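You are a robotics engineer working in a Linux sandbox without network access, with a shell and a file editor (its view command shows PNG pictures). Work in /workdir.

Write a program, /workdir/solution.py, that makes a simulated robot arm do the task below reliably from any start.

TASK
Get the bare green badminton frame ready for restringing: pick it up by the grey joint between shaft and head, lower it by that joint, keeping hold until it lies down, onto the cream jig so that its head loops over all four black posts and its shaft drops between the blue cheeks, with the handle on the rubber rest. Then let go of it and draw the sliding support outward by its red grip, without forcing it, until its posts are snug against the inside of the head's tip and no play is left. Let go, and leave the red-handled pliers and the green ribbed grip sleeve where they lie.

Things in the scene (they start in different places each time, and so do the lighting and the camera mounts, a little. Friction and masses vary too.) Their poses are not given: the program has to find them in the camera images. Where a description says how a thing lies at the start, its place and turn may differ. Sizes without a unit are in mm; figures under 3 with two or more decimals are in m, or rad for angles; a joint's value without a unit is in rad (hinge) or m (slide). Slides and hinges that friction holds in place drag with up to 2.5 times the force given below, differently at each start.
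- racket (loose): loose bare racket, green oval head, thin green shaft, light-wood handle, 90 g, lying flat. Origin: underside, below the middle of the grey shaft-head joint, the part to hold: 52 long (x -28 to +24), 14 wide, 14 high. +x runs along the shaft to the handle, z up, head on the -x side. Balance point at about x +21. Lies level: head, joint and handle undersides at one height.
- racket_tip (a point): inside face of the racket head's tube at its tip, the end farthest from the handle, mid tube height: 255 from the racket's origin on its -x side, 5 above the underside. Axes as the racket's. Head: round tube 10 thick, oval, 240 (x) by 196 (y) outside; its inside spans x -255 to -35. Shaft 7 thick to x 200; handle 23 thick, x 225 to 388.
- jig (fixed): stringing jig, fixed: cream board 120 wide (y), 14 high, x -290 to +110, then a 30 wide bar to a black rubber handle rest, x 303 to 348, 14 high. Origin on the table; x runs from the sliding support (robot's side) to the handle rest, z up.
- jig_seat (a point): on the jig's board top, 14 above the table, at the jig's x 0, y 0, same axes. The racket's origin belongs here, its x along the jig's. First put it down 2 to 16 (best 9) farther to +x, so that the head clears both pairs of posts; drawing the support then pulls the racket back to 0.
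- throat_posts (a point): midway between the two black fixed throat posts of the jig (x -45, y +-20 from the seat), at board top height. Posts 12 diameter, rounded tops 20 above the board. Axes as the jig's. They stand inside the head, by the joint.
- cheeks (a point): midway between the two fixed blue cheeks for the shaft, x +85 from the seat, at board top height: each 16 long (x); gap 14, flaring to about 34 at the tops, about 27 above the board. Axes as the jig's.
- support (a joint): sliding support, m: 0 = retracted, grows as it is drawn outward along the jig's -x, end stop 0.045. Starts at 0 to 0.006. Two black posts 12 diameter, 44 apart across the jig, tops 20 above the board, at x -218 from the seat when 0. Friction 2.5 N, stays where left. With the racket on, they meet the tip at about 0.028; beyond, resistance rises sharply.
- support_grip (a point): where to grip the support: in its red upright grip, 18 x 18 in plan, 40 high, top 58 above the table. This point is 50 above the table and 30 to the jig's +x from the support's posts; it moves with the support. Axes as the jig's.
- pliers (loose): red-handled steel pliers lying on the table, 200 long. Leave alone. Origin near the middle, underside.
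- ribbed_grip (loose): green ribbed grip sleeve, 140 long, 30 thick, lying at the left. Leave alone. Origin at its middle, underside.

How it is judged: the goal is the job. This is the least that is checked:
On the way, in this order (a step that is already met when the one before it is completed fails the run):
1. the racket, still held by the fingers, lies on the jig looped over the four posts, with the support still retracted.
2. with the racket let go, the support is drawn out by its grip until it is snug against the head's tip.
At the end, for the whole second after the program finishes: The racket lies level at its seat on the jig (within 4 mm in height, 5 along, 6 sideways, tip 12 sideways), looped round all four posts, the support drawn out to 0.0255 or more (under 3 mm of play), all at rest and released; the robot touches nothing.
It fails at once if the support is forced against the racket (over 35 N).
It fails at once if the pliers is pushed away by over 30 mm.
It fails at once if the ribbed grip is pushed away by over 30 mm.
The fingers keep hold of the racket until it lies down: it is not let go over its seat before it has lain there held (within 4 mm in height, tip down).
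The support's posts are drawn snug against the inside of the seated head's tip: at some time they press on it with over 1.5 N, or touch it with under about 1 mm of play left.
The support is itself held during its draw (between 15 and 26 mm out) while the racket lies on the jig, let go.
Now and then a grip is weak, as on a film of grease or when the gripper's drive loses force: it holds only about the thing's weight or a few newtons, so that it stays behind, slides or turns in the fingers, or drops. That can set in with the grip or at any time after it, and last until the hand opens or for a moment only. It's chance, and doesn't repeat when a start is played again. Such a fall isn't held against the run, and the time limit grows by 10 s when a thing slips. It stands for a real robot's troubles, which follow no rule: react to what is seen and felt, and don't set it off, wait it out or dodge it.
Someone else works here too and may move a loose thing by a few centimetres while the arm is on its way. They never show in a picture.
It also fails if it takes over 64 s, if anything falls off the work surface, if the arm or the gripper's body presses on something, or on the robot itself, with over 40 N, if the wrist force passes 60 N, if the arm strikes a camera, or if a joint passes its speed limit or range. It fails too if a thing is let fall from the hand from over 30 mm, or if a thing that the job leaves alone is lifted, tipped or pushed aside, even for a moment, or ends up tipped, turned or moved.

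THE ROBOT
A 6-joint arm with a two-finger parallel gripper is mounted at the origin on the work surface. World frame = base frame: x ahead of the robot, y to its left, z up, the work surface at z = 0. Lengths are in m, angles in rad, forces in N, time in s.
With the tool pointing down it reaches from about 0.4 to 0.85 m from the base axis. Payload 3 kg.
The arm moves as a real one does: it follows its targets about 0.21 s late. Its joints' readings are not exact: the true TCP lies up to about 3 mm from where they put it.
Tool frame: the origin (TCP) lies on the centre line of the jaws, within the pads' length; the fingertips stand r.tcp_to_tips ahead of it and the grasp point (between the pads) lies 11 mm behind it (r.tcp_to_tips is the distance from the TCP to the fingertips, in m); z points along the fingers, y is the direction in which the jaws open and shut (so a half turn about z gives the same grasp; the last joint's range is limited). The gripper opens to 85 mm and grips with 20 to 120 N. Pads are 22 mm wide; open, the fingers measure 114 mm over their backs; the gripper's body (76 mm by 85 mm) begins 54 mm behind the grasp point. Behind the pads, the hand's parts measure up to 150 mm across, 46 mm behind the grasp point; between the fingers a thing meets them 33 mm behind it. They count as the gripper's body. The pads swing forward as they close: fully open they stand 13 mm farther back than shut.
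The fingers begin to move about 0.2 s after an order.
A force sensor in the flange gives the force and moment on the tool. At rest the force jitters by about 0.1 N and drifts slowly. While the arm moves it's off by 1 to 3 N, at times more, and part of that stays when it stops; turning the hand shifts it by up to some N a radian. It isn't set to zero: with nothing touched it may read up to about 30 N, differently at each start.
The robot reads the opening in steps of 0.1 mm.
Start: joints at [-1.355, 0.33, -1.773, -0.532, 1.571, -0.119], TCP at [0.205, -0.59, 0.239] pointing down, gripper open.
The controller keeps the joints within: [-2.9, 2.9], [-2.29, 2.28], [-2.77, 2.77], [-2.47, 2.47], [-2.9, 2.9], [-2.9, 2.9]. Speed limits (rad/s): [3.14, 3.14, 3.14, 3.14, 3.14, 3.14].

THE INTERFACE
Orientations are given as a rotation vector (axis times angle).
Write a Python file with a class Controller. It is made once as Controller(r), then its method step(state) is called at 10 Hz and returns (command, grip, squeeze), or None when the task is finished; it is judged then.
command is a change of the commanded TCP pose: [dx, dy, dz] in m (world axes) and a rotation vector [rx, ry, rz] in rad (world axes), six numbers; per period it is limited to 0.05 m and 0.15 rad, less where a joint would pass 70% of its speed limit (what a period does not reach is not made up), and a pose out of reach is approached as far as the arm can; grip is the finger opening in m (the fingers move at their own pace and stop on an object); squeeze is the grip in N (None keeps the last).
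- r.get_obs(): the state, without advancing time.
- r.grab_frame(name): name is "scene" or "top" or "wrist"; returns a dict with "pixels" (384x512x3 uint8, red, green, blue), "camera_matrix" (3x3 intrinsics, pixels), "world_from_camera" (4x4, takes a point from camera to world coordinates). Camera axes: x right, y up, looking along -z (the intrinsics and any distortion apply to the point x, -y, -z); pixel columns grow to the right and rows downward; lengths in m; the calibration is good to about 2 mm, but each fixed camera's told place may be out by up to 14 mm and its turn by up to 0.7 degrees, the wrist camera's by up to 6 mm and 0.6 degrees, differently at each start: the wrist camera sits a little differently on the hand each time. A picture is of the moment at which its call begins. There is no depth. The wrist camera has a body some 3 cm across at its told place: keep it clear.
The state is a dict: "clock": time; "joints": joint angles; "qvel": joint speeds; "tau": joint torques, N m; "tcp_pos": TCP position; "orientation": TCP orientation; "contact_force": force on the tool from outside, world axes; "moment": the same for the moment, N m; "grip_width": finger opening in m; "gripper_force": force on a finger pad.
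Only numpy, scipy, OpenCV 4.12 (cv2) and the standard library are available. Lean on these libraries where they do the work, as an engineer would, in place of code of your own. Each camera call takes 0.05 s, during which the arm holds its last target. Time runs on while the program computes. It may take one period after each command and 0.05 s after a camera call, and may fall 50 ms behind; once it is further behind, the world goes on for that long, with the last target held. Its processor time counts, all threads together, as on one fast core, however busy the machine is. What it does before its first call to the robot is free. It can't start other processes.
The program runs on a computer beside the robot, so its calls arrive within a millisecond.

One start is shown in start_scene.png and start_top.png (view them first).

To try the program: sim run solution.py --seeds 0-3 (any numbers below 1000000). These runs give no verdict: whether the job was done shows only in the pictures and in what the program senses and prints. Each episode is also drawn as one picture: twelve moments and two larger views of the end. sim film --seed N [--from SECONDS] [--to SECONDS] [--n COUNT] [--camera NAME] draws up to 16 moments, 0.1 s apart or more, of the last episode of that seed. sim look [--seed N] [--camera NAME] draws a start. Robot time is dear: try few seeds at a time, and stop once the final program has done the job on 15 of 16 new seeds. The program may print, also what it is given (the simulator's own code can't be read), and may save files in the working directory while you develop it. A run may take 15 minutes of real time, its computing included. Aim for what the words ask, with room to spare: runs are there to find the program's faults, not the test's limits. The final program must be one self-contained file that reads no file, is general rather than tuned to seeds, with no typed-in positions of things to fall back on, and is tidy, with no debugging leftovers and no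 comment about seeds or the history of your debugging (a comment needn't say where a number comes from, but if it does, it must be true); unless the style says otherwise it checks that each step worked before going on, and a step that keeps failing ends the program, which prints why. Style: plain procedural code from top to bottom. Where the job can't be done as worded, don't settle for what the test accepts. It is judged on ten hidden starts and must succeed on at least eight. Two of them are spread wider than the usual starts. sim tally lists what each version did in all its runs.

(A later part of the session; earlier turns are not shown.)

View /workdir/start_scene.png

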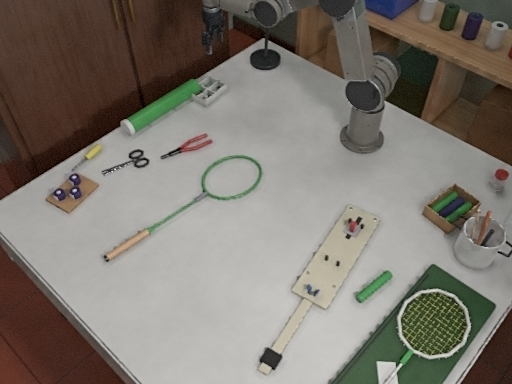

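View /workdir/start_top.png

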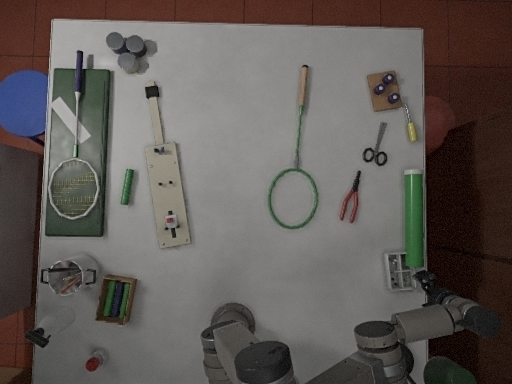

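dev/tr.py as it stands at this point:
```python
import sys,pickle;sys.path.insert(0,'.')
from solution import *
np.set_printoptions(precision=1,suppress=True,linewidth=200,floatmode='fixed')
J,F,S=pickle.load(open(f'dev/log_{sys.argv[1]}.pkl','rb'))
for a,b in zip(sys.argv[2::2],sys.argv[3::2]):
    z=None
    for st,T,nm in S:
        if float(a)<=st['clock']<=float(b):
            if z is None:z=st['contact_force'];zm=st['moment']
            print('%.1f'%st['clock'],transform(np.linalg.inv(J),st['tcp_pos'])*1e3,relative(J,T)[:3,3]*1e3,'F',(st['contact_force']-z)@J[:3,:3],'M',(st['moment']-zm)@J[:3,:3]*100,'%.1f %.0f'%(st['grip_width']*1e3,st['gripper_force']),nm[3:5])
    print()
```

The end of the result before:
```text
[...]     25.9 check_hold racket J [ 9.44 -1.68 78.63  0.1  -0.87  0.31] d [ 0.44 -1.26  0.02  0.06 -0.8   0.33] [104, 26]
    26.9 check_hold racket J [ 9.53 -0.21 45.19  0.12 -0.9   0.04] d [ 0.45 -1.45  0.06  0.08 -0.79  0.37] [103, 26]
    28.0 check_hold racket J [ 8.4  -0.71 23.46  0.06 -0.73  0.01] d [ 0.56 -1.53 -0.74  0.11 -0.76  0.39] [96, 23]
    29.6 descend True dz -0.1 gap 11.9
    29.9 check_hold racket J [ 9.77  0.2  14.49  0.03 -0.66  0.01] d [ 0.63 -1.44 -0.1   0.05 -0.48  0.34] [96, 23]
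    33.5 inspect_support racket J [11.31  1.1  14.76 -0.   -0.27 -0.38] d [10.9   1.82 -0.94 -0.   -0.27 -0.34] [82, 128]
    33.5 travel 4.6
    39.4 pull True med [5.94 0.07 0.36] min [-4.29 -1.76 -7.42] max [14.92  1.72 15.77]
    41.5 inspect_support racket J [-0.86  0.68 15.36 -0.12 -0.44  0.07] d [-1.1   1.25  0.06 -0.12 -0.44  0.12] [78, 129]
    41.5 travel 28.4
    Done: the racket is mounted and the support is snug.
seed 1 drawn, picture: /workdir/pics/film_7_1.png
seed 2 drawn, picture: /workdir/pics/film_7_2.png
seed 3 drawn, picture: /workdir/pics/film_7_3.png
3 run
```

```bash
cd /workdir; ls dev; python3 dev/tr.py 625_196 13 14.6 20.8 22.3 35 39.6;python3 dev/tr.py 626_144 30 36.5; sim film --seed 1 --from 39.4 --to 40.6 --n 8 --camera wrist; sim film --seed 1 --from 12.4 --to 13.9 --n 16 --camera wrist
```

```text
dbg.py
fr.py
hooks.py
log_625_196.pkl
log_626_144.pkl
log_650_100.pkl
m.png
m2.png
o0.png
o1.png
p0.py
p1.py
p1_0.595.pkl
start_0_1331.pkl
start_1_1330.pkl
t.py
t2.py
t3.py
t4.py
tr.py
vis.py
z.py
13.1 [ -21.4 -446.3   14.1] [ -21.2 -446.2   12.2] F [0.0 0.0 0.0] M [0.0 0.0 0.0] 33.0 0 ['grasp_racket', 'descend']
13.2 [ -21.3 -446.4   13.7] [ -21.2 -446.2   12.2] F [ 0.0 -0.1 -0.1] M [-0.6 -0.7  0.9] 33.0 0 ['grasp_racket', 'close_on']
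13.2 [ -21.3 -446.4   13.3] [ -21.2 -446.2   12.2] F [-0.1 -0.2  0.1] M [ 0.3 -0.4 -0.0] 33.0 0 ['grasp_racket', 'close_on']
13.3 [ -21.3 -446.4   13.0] [ -21.2 -446.2   12.2] F [-0.0 -0.2  0.3] M [ 0.7 -1.3  0.2] 33.0 0 ['grasp_racket', 'close_on']
13.4 [ -21.2 -446.4   12.9] [ -21.2 -446.2   12.2] F [-0.1 -0.0 -0.1] M [ 1.4 -0.9  0.3] 19.7 0 ['grasp_racket', 'close_on']
13.6 [ -21.0 -446.6   13.1] [ -21.2 -446.2   12.2] F [0.2 0.0 0.6] M [-2.0 -5.1  0.1] 11.9 57 ['grasp_racket', 'close_on']
13.7 [ -21.0 -446.6   13.1] [ -21.2 -446.2   17.2] F [ 0.3  0.3 -0.2] M [1.8 0.4 1.0] 11.9 57 ['move', 'glide']
13.8 [ -21.0 -446.6   13.1] [ -21.2 -446.2   27.2] F [ 0.1 -0.0 -0.9] M [0.8 0.4 0.9] 12.3 47 ['move', 'glide']
13.8 [ -21.0 -446.6   13.1] [ -21.2 -446.2   32.2] F [ 0.2 -0.1 -0.3] M [ 0.2 -3.1 -0.4] 13.8 7 ['move', 'glide']
13.9 [ -20.6 -446.8   17.7] [ -21.2 -446.2   32.2] F [-0.4  0.0 -0.9] M [ 1.1  4.2 -0.3] 13.8 5 ['move', 'pause']
14.1 [ -19.6 -447.4   25.6] [ -21.2 -446.2   32.2] F [-1.1  0.5  0.6] M [2.5 0.3 0.5] 4.4 0 ['move', 'pause']
14.2 [ -19.0 -447.8   31.0] [ -21.2 -446.2   32.2] F [-0.6 -0.1  0.2] M [1.2 1.4 0.2] 0.0 0 ['move', 'pause']
14.2 [ -19.6 -447.4   32.6] [ -21.2 -446.2   32.2] F [-0.0  0.0 -0.3] M [1.0 0.8 0.4] 0.0 0 ['move', 'pause']
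14.3 [ -20.3 -447.0   32.9] [ -21.2 -446.2   32.2] F [ 0.3 -0.4 -0.3] M [0.9 1.3 0.2] 0.0 0 ['move', 'pause']
14.4 [ -20.7 -446.8   32.9] [ -21.2 -446.2   32.2] F [ 0.0 -0.2 -0.4] M [-0.2  0.0  1.2] 0.0 0 ['check_hold', 'let_go']
14.6 [ -20.9 -446.6   32.9] [ -21.2 -446.2   32.2] F [ 0.0 -0.3 -0.3] M [-0.6 -1.7  1.0] 0.0 0 ['check_hold', 'let_go']

20.9 [ -21.5 -447.3   13.8] [ -21.4 -446.8   12.2] F [0.0 0.0 0.0] M [0.0 0.0 0.0] 33.0 0 ['grasp_racket', 'close_on']
21.0 [ -21.5 -447.3   13.3] [ -21.4 -446.8   12.2] F [-0.1  0.2 -0.1] M [-0.9  0.8  0.1] 33.0 0 ['grasp_racket', 'close_on']
21.1 [ -21.5 -447.3   12.9] [ -21.4 -446.8   12.2] F [-0.2 -0.2 -0.3] M [ 0.0 -0.3 -0.7] 33.0 0 ['grasp_racket', 'close_on']
21.2 [ -21.5 -447.3   12.8] [ -21.4 -446.8   12.2] F [ 0.1  0.4 -0.3] M [0.8 0.8 0.6] 19.7 0 ['grasp_racket', 'close_on']
21.3 [ -21.2 -447.4   13.1] [ -21.4 -446.8   12.2] F [-0.0 -0.3  0.4] M [-3.7 -5.3 -0.7] 11.9 57 ['grasp_racket', 'close_on']
21.4 [ -21.2 -447.4   13.1] [ -21.4 -446.8   17.2] F [ 0.1 -0.1  0.1] M [-0.2  1.1 -1.5] 11.9 57 ['move', 'glide']
21.5 [ -21.2 -447.4   13.1] [ -21.4 -446.8   27.2] F [ 0.0 -0.0  0.1] M [-2.6  2.2 -1.1] 11.9 57 ['move', 'glide']
21.6 [ -21.2 -447.4   13.1] [ -21.4 -446.8   32.2] F [ 0.0 -0.1 -0.2] M [-1.0  0.4 -2.2] 11.9 57 ['move', 'glide']
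21.7 [ -20.9 -447.7   17.5] [ -21.4 -446.8   32.2] F [ 0.1  0.5 -1.3] M [ 0.4  1.0 -0.1] 11.9 56 ['move', 'pause']
21.8 [ -19.9 -448.2   25.5] [ -21.4 -446.8   32.2] F [ 0.2  0.2 -1.1] M [ 1.5 -0.0 -0.3] 11.9 56 ['move', 'pause']
21.9 [ -19.3 -448.6   30.9] [ -21.4 -446.8   32.2] F [ 0.6 -0.1 -1.5] M [-0.9  1.4 -0.8] 11.9 56 ['move', 'pause']
22.0 [ -20.1 -448.1   32.3] [ -21.4 -446.8   32.2] F [-0.1  0.3 -2.0] M [ 1.9  2.7 -0.1] 11.9 56 ['move', 'pause']
22.1 [ -20.7 -447.8   32.7] [ -21.4 -446.8   32.2] F [-0.1  0.0 -1.9] M [-0.7  2.8 -1.0] 11.9 56 ['move', 'pause']
22.2 [ -21.0 -447.6   32.8] [ -21.4 -446.8   35.0] F [-0.0  0.1 -1.6] M [ 0.9  0.9 -0.1] 11.9 56 ['glide', 'send']

35.1 [-189.1   -0.5   46.9] [-192.2   -0.6   50.0] F [0.0 0.0 0.0] M [0.0 0.0 0.0] 33.0 0 ['glide', 'send']
35.2 [-189.2   -0.5   46.8] [-192.2   -0.6   50.0] F [ 0.1 -0.2 -0.2] M [ 2.0  1.1 -0.9] 33.0 0 ['pause', 'send']
35.3 [-191.0   -0.8   46.0] [-192.2   -0.6   50.0] F [-0.2  0.2 -0.4] M [1.3 2.0 0.3] 33.0 0 ['pause', 'send']
35.4 [-191.4   -0.9   47.9] [-192.2   -0.6   50.0] F [0.2 0.4 0.1] M [ 2.2  2.0 -0.5] 33.0 0 ['pause', 'send']
35.5 [-191.6   -0.9   49.3] [-192.2   -0.6   50.0] F [ 0.0 -0.2  0.1] M [ 0.3  1.7 -1.1] 33.0 0 ['pause', 'send']
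35.6 [-191.8   -1.0   49.9] [-192.2   -0.6   50.0] F [ 0.4  0.0 -0.3] M [ 1.7  0.2 -0.6] 33.0 0 ['pause', 'send']
35.7 [-191.9   -1.0   50.3] [-192.2   -0.6   50.0] F [ 0.5  0.1 -0.1] M [-0.1  0.5 -0.2] 33.0 0 ['pause', 'send']
35.8 [-192.0   -1.0   50.5] [-192.2   -0.6   50.0] F [ 0.7 -0.2 -0.1] M [ 2.7 -0.6  0.5] 33.0 0 ['pause', 'send']
35.9 [-192.0   -1.0   50.6] [-192.2   -0.6   50.0] F [ 0.5 -0.1 -0.2] M [ 2.0 -0.6  0.4] 33.0 0 ['close_on', 'set_jaws']
36.0 [-192.0   -1.0   50.6] [-192.2   -0.6   50.0] F [ 0.3 -0.1 -0.3] M [ 2.8  0.4 -0.1] 33.0 0 ['close_on', 'set_jaws']
36.1 [-192.0   -1.0   50.6] [-192.2   -0.6   50.0] F [ 0.5  0.0 -0.1] M [-0.2 -0.3  0.7] 33.0 0 ['close_on', 'set_jaws']
36.2 [-192.0   -1.0   50.6] [-192.2   -0.6   50.0] F [ 0.4 -0.0 -0.4] M [ 1.1  1.2 -0.9] 19.7 0 ['close_on', 'set_jaws']
36.3 [-192.0   -1.0   50.7] [-192.2   -0.6   50.0] F [-3.8 -0.7  3.5] M [-11.3  76.8   4.4] 17.4 24 ['close_on', 'set_jaws']
36.4 [-192.0   -1.0   50.7] [-193.4   -0.6   50.1] F [-3.7 -0.8  3.5] M [-10.9  73.7   5.2] 17.4 24 ['pull', 'pull']
36.5 [-192.0   -1.0   50.7] [-194.6   -0.6   50.1] F [-3.6 -0.7  3.5] M [-10.7  76.0   5.5] 17.4 24 ['pull', 'pull']
36.6 [-192.2   -1.1   50.7] [-195.8   -0.6   50.2] F [6.2 1.6 0.9] M [  31.6 -122.6    4.1] 17.4 24 ['pull', 'pull']
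36.7 [-193.2   -1.0   50.6] [-197.0   -0.6   50.3] F [ 5.9 -1.1  8.4] M [ -24.7 -121.9    1.6] 17.4 25 ['pull', 'pull']
36.8 [-194.4   -1.0   50.6] [-198.2   -0.6   50.7] F [ 6.1 -1.9 15.6] M [ -27.3 -123.8   -1.1] 17.4 26 ['pull', 'pull']
36.9 [-195.6   -1.0   50.6] [-199.4   -0.6   50.9] F [ 6.4 -1.5 14.2] M [ -22.4 -127.9   -3.9] 17.4 25 ['pull', 'pull']
37.0 [-197.0   -1.0   50.6] [-200.6   -0.7   51.2] F [ 6.5 -1.1 11.8] M [ -12.7 -131.5   -0.5] 17.4 25 ['pull', 'pull']
37.1 [-198.4   -1.0   50.6] [-201.8   -0.7   51.4] F [ 6.7 -0.1  9.2] M [   1.5 -135.9   -2.4] 17.4 25 ['pull', 'pull']
37.2 [-199.8   -1.1   50.7] [-203.0   -0.6   51.5] F [6.5 0.8 6.7] M [  14.5 -139.7   -4.4] 17.4 25 ['pull', 'pull']
37.3 [-201.2   -1.1   50.7] [-204.2   -0.6   51.6] F [6.5 1.0 5.2] M [  20.7 -141.1   -2.2] 17.4 24 ['pull', 'pull']
37.4 [-202.6   -1.1   50.7] [-205.4   -0.6   51.7] F [6.8 1.2 3.5] M [  24.5 -145.2   -2.6] 17.4 24 ['pull', 'pull']
37.5 [-203.9   -1.1   50.7] [-206.6   -0.6   51.7] F [6.9 1.1 1.9] M [  22.9 -151.1   -0.7] 17.4 24 ['pull', 'pull']
37.6 [-205.2   -1.1   50.7] [-207.8   -0.5   51.8] F [6.7 0.9 0.9] M [  22.7 -149.0   -1.8] 17.4 24 ['pull', 'pull']
37.7 [-206.5   -1.1   50.8] [-209.0   -0.5   51.8] F [6.5 0.8 0.2] M [  17.7 -152.8   -2.5] 17.4 24 ['pull', 'pull']
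37.8 [-207.7   -1.1   50.8] [-210.2   -0.5   51.8] F [6.5 0.6 0.2] M [  16.4 -151.5   -2.2] 17.4 24 ['pull', 'pull']
37.9 [-208.9   -1.1   50.8] [-211.4   -0.5   51.8] F [ 6.6  0.8 -0.3] M [  11.5 -151.9   -5.4] 17.4 24 ['pull', 'pull']
38.0 [-210.1   -1.1   50.8] [-212.6   -0.5   51.8] F [6.7 0.3 0.0] M [   7.3 -152.8   -1.8] 17.4 24 ['pull', 'pull']
38.1 [-211.3   -1.1   50.8] [-212.9   -0.5   51.8] F [ 6.7 -0.1 -0.2] M [   3.8 -153.5   -3.8] 17.4 24 ['pull', 'pull']
38.2 [-212.5   -1.1   50.8] [-213.2   -0.5   51.8] F [ 6.4 -0.6 -0.2] M [  -1.1 -151.2   -1.1] 17.4 24 ['pull', 'pull']
38.3 [-213.4   -1.1   50.8] [-213.5   -0.5   51.8] F [ 6.3 -0.6  0.3] M [  -3.7 -153.4   -3.2] 17.4 24 ['pull', 'pull']
38.4 [-213.9   -1.1   50.8] [-213.8   -0.5   51.8] F [ 6.5 -0.3 -0.3] M [  -1.5 -152.1   -2.2] 17.4 24 ['pull', 'pull']
38.5 [-214.3   -1.1   50.8] [-214.1   -0.5   51.8] F [ 6.5 -0.4 -0.2] M [   0.2 -152.8   -5.5] 17.4 24 ['pull', 'pull']
38.6 [-214.7   -1.1   50.8] [-214.4   -0.5   51.8] F [ 6.7 -0.4 -0.2] M [  -0.1 -150.9    0.3] 17.4 24 ['pull', 'pull']
38.7 [-215.0   -1.1   50.8] [-214.7   -0.5   51.8] F [ 6.6 -0.2  0.1] M [  -0.2 -152.3   -2.7] 17.4 24 ['pull', 'pull']
38.8 [-215.3   -1.1   50.8] [-215.0   -0.5   51.8] F [ 6.5 -0.2 -0.2] M [   0.8 -150.9   -2.0] 17.4 24 ['pull', 'pull']
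38.9 [-215.6   -1.1   50.8] [-215.3   -0.5   51.8] F [ 6.7 -0.3 -0.3] M [   3.0 -158.6   -2.9] 17.4 24 ['pull', 'pull']
39.0 [-215.8   -1.1   50.8] [-215.6   -0.5   51.7] F [ 8.9  0.3 -2.3] M [   7.4 -198.8   -2.2] 17.4 24 ['pull', 'pull']
39.1 [-216.0   -1.1   50.8] [-215.6   -0.5   51.7] F [11.4  0.8 -4.3] M [  17.9 -246.8   -4.5] 17.4 23 ['pull', 'pull']
39.2 [-216.1   -1.1   50.9] [-215.6   -0.5   51.7] F [13.3  0.9 -5.4] M [  19.0 -278.4   -2.1] 17.4 23 ['pull', 'pull']
39.3 [-216.2   -1.1   50.9] [-215.6   -0.5   51.7] F [15.0  1.4 -6.9] M [  25.4 -301.1   -4.2] 17.4 23 ['pull', 'pull']
39.4 [-216.3   -1.1   50.9] [-215.6   -0.5   51.7] F [15.5  1.5 -7.6] M [  29.5 -313.2   -5.1] 17.4 23 ['let_go', 'set_jaws']
39.5 [-216.3   -1.1   50.9] [-215.6   -0.5   51.7] F [15.8  1.5 -7.9] M [  28.6 -320.7   -3.0] 17.4 23 ['let_go', 'set_jaws']
39.6 [-216.3   -1.1   50.9] [-215.6   -0.5   51.7] F [16.1  1.6 -7.9] M [  29.8 -322.9   -4.0] 17.4 23 ['let_go', 'set_jaws']

30.0 [-186.2    0.2  108.2] [-186.9   -0.4   63.9] F [0.0 0.0 0.0] M [0.0 0.0 0.0] 33.0 0 ['move', 'glide']
30.1 [-186.0    0.3   94.2] [-186.8   -0.5   54.3] F [0.3 0.4 0.1] M [ 1.3 -0.0 -1.1] 33.0 0 ['move', 'glide']
30.2 [-185.9    0.3   80.8] [-186.7   -0.5   48.1] F [-0.6  1.7  0.1] M [-0.4  0.7 -0.7] 33.0 0 ['move', 'glide']
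30.3 [-185.9    0.3   69.0] [-186.7   -0.5   46.0] F [0.6 0.9 0.2] M [ 0.5  1.0 -1.2] 33.0 0 ['move', 'glide']
30.4 [-185.9    0.3   59.7] [-186.7   -0.5   46.0] F [ 0.3  0.9 -0.0] M [-0.2  0.4 -2.7] 33.0 0 ['move', 'pause']
30.5 [-186.1    0.2   53.5] [-186.7   -0.5   46.0] F [-0.2  1.0 -0.4] M [-0.1  1.0 -1.1] 33.0 0 ['move', 'pause']
30.6 [-186.5    0.1   49.8] [-186.7   -0.5   46.0] F [-0.1  0.9  0.2] M [ 0.2  0.5 -3.0] 33.0 0 ['move', 'pause']
30.7 [-186.7    0.0   48.0] [-186.7   -0.5   46.0] F [0.2 1.0 0.3] M [ 0.3  2.3 -0.8] 33.0 0 ['move', 'pause']
30.8 [-186.9   -0.0   47.2] [-186.7   -0.5   46.0] F [0.1 0.9 0.4] M [ 2.4  0.4 -0.4] 33.0 0 ['move', 'pause']
30.9 [-186.9   -0.0   46.9] [-189.7   -0.5   50.0] F [0.2 0.8 0.3] M [ 1.8  0.5 -1.5] 33.0 0 ['glide', 'send']
31.0 [-187.0   -0.1   46.8] [-189.7   -0.5   50.0] F [0.1 0.5 0.2] M [ 1.3  1.7 -0.2] 33.0 0 ['pause', 'send']
31.1 [-188.4   -0.5   46.2] [-189.7   -0.5   50.0] F [-0.1  0.6 -0.7] M [-0.1  4.3 -1.6] 33.0 0 ['pause', 'send']
31.2 [-188.7   -0.7   48.1] [-189.7   -0.5   50.0] F [ 0.5  0.6 -0.1] M [ 0.5  1.8 -1.2] 33.0 0 ['pause', 'send']
31.3 [-189.1   -0.8   49.3] [-189.7   -0.5   50.0] F [ 0.5  0.8 -0.0] M [1.1 0.7 0.9] 33.0 0 ['pause', 'send']
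31.4 [-189.3   -0.8   49.9] [-189.7   -0.5   50.0] F [0.3 1.2 0.1] M [ 1.3  2.0 -1.8] 33.0 0 ['pause', 'send']
31.5 [-189.3   -0.9   50.3] [-189.7   -0.5   50.0] F [ 0.4  1.3 -0.1] M [-0.3  1.4 -1.5] 33.0 0 ['pause', 'send']
31.6 [-189.4   -0.9   50.5] [-189.7   -0.5   50.0] F [ 0.4  1.1 -0.2] M [ 1.6  0.9 -1.9] 33.0 0 ['pause', 'send']
31.7 [-189.4   -0.9   50.5] [-189.7   -0.5   50.0] F [ 0.1  1.3 -0.1] M [ 0.4  1.3 -1.8] 33.0 0 ['close_on', 'set_jaws']
31.8 [-189.4   -0.9   50.6] [-189.7   -0.5   50.0] F [ 0.3  1.2 -0.2] M [ 0.6  0.4 -0.3] 33.0 0 ['close_on', 'set_jaws']
31.9 [-189.5   -0.9   50.6] [-189.7   -0.5   50.0] F [ 0.4  1.5 -0.0] M [-0.1  1.6 -1.7] 33.0 0 ['close_on', 'set_jaws']
32.0 [-189.5   -0.9   50.6] [-189.7   -0.5   50.0] F [ 0.5  1.7 -0.2] M [  3.0 -12.6  -0.9] 19.7 0 ['close_on', 'set_jaws']
32.1 [-189.4   -0.9   50.7] [-189.7   -0.5   50.0] F [ 0.8 -0.3  2.6] M [-22.5  -5.6   8.6] 17.4 24 ['close_on', 'set_jaws']
32.2 [-189.4   -0.9   50.7] [-190.9   -0.5   50.1] F [ 0.7 -0.2  2.7] M [-23.9  -5.9   8.7] 17.4 24 ['pull', 'pull']
32.3 [-189.4   -0.9   50.7] [-192.1   -0.5   50.1] F [ 0.9 -0.0  2.7] M [-23.3  -6.0   8.2] 17.4 24 ['pull', 'pull']
32.4 [-189.6   -0.9   50.7] [-193.3   -0.5   50.3] F [4.3 2.6 8.4] M [ 30.6 -74.1   6.7] 17.4 25 ['pull', 'pull']
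32.5 [-190.5   -1.0   50.7] [-194.5   -0.4   50.5] F [4.0 6.1 9.6] M [ 94.7 -79.0   4.0] 17.4 25 ['pull', 'pull']
32.6 [-191.6   -1.1   50.6] [-195.7   -0.3   50.8] F [ 4.0  6.9 13.5] M [121.3 -85.4   3.9] 17.4 26 ['pull', 'pull']
32.7 [-192.8   -1.1   50.6] [-196.9   -0.1   51.1] F [ 4.1 10.3 15.8] M [173.4 -89.6   1.2] 17.4 26 ['pull', 'pull']
32.8 [-194.0   -1.2   50.7] [-198.1    0.1   51.3] F [ 4.4 13.1  9.9] M [226.3 -96.9  -0.6] 17.4 25 ['pull', 'pull']
32.9 [-195.4   -1.1   50.7] [-199.3    0.3   51.4] F [4.5 9.0 8.8] M [152.9 -99.6   1.1] 17.4 25 ['pull', 'pull']
33.0 [-196.8   -1.1   50.7] [-200.5    0.4   51.6] F [4.3 7.4 7.0] M [ 117.7 -102.7    2.5] 17.4 25 ['pull', 'pull']
33.1 [-198.2   -1.1   50.7] [-201.7    0.5   51.7] F [4.2 5.4 5.3] M [  86.0 -104.3    4.8] 17.4 25 ['pull', 'pull']
33.2 [-199.5   -1.1   50.7] [-202.9    0.5   51.8] F [4.4 4.0 3.9] M [  60.7 -107.5    6.6] 17.4 25 ['pull', 'pull']
33.3 [-200.8   -1.1   50.7] [-204.1    0.6   51.8] F [4.5 3.4 3.1] M [  42.2 -110.0    7.6] 17.4 25 ['pull', 'pull']
33.4 [-202.1   -1.0   50.8] [-205.3    0.6   51.8] F [ 5.0  0.9 -3.6] M [  -3.1 -116.7   11.5] 17.4 24 ['pull', 'pull']
33.5 [-203.5   -1.0   50.9] [-206.5    0.5   51.6] F [ 4.3 -1.8 -8.0] M [ -51.0 -110.0   13.5] 17.4 23 ['pull', 'pull']
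33.6 [-204.8   -1.0   50.9] [-207.7    0.4   51.5] F [ 4.7 -3.5 -8.3] M [ -82.7 -107.8   13.6] 17.4 23 ['pull', 'pull']
33.7 [-206.0   -1.0   50.9] [-208.9    0.3   51.3] F [ 4.7 -4.1 -7.3] M [ -87.8 -107.0   14.1] 17.4 23 ['pull', 'pull']
33.8 [-207.1   -1.0   50.9] [-210.1    0.2   51.2] F [ 4.7 -3.4 -6.0] M [ -86.2 -105.4   13.2] 17.4 23 ['pull', 'pull']
33.9 [-208.2   -1.0   50.9] [-211.3    0.1   51.1] F [ 4.6 -3.3 -5.8] M [ -78.6 -105.8   11.4] 17.4 23 ['pull', 'pull']
34.0 [-209.3   -1.0   50.9] [-212.5    0.0   51.0] F [ 5.0 -2.8 -5.0] M [ -67.1 -102.1   11.3] 17.4 23 ['pull', 'pull']
34.1 [-210.4   -1.0   50.9] [-212.8   -0.0   50.9] F [ 5.0 -2.0 -3.8] M [ -57.0 -101.7   11.3] 17.4 24 ['pull', 'pull']
34.2 [-211.5   -1.1   50.9] [-213.1   -0.1   50.8] F [ 4.8 -1.4 -3.5] M [-48.3 -99.4  11.8] 17.4 24 ['pull', 'pull']
34.3 [-212.3   -1.1   50.9] [-213.4   -0.2   50.7] F [ 4.9 -1.8 -5.1] M [-54.0 -99.2  13.3] 17.4 23 ['pull', 'pull']
34.4 [-212.9   -1.1   50.9] [-213.7   -0.2   50.6] F [ 4.7 -1.7 -5.0] M [-51.2 -98.9  10.3] 17.4 23 ['pull', 'pull']
34.5 [-213.3   -1.1   50.9] [-214.0   -0.3   50.5] F [ 4.9 -1.6 -7.1] M [-48.1 -96.8  10.9] 17.4 23 ['pull', 'pull']
34.6 [-213.7   -1.1   50.9] [-214.3   -0.3   50.3] F [ 4.7 -1.4 -8.6] M [-48.3 -98.4   9.2] 17.4 23 ['pull', 'pull']
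34.7 [-214.0   -1.1   51.0] [-214.6   -0.4   50.1] F [  5.1  -1.8 -12.3] M [-54.0 -97.0  10.2] 17.4 23 ['pull', 'pull']
34.8 [-214.3   -1.1   51.0] [-214.9   -0.4   49.8] F [  4.9  -1.5 -14.2] M [-48.6 -98.5   9.6] 17.4 22 ['pull', 'pull']
34.9 [-214.6   -1.1   51.0] [-215.2   -0.5   49.4] F [  5.0  -2.0 -20.3] M [ -52.9 -105.3   12.2] 17.4 22 ['pull', 'pull']
35.0 [-214.9   -1.1   51.1] [-215.5   -0.5   48.9] F [  7.0  -0.9 -26.2] M [ -36.5 -146.9    9.7] 17.4 21 ['pull', 'pull']
35.1 [-215.1   -1.1   51.2] [-215.5   -0.5   48.9] F [  9.3   0.3 -32.5] M [ -17.4 -178.3    8.7] 17.4 20 ['pull', 'pull']
35.2 [-215.2   -1.1   51.2] [-215.5   -0.5   48.9] F [  9.9   0.2 -31.4] M [ -20.0 -175.5    8.9] 17.4 21 ['pull', 'pull']
35.3 [-215.1   -1.1   51.2] [-215.5   -0.5   48.9] F [  8.9  -0.7 -27.6] M [ -35.2 -153.9   10.2] 17.4 21 ['pull', 'pull']
35.4 [-215.1   -1.1   51.2] [-215.5   -0.5   48.9] F [  8.4  -1.1 -26.1] M [ -44.0 -143.7    9.4] 17.4 22 ['let_go', 'set_jaws']
35.5 [-215.1   -1.1   51.2] [-215.5   -0.5   48.9] F [  8.2  -1.1 -25.5] M [ -45.7 -138.7   10.5] 17.4 22 ['let_go', 'set_jaws']
35.6 [-215.1   -1.1   51.2] [-215.5   -0.5   48.9] F [  8.2  -1.2 -25.3] M [ -46.5 -138.1   10.0] 17.4 22 ['let_go', 'set_jaws']
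35.7 [-214.4   -0.7   52.1] [-215.5   -0.5   48.9] F [ 0.3  0.9 -0.3] M [ 0.7  3.6 -2.0] 30.7 0 ['let_go', 'set_jaws']
35.8 [-214.7   -0.7   51.4] [-215.5   -0.5   48.9] F [0.9 0.8 0.5] M [-0.0  0.7 -0.3] 33.0 0 ['let_go', 'set_jaws']
35.9 [-215.4   -0.6   50.5] [-215.5   -0.5   54.2] F [ 0.4  0.9 -0.0] M [ 0.4  2.5 -0.6] 33.0 0 ['let_go', 'glide']
36.0 [-215.6   -0.5   50.1] [-215.5   -0.5   68.9] F [0.5 1.3 0.4] M [ 0.2  0.7 -1.9] 33.0 0 ['let_go', 'glide']
36.1 [-215.4   -0.4   51.2] [-215.5   -0.5   88.9] F [ 0.1  1.3 -0.8] M [-0.1  1.5 -1.4] 33.0 0 ['let_go', 'glide']
36.2 [-216.0   -0.7   57.5] [-215.5   -0.5  108.9] F [ 0.4  1.4 -0.6] M [ 0.4 -0.3 -2.2] 33.0 0 ['let_go', 'glide']
36.3 [-217.1   -1.1   69.9] [-215.5   -0.5  123.5] F [-0.1  1.5 -0.0] M [ 0.3 -2.2 -1.8] 33.0 0 ['let_go', 'glide']
36.4 [-218.1   -1.4   85.8] [-215.5   -0.5  128.9] F [ 0.2  0.8 -1.7] M [ 0.3  0.3 -2.1] 33.0 0 ['let_go', 'glide']

picture: /workdir/pics/part_0_1.png
picture: /workdir/pics/part_1_1.png
```

View /workdir/pics/part_0_1.png

View /workdir/pics/part_1_1.png

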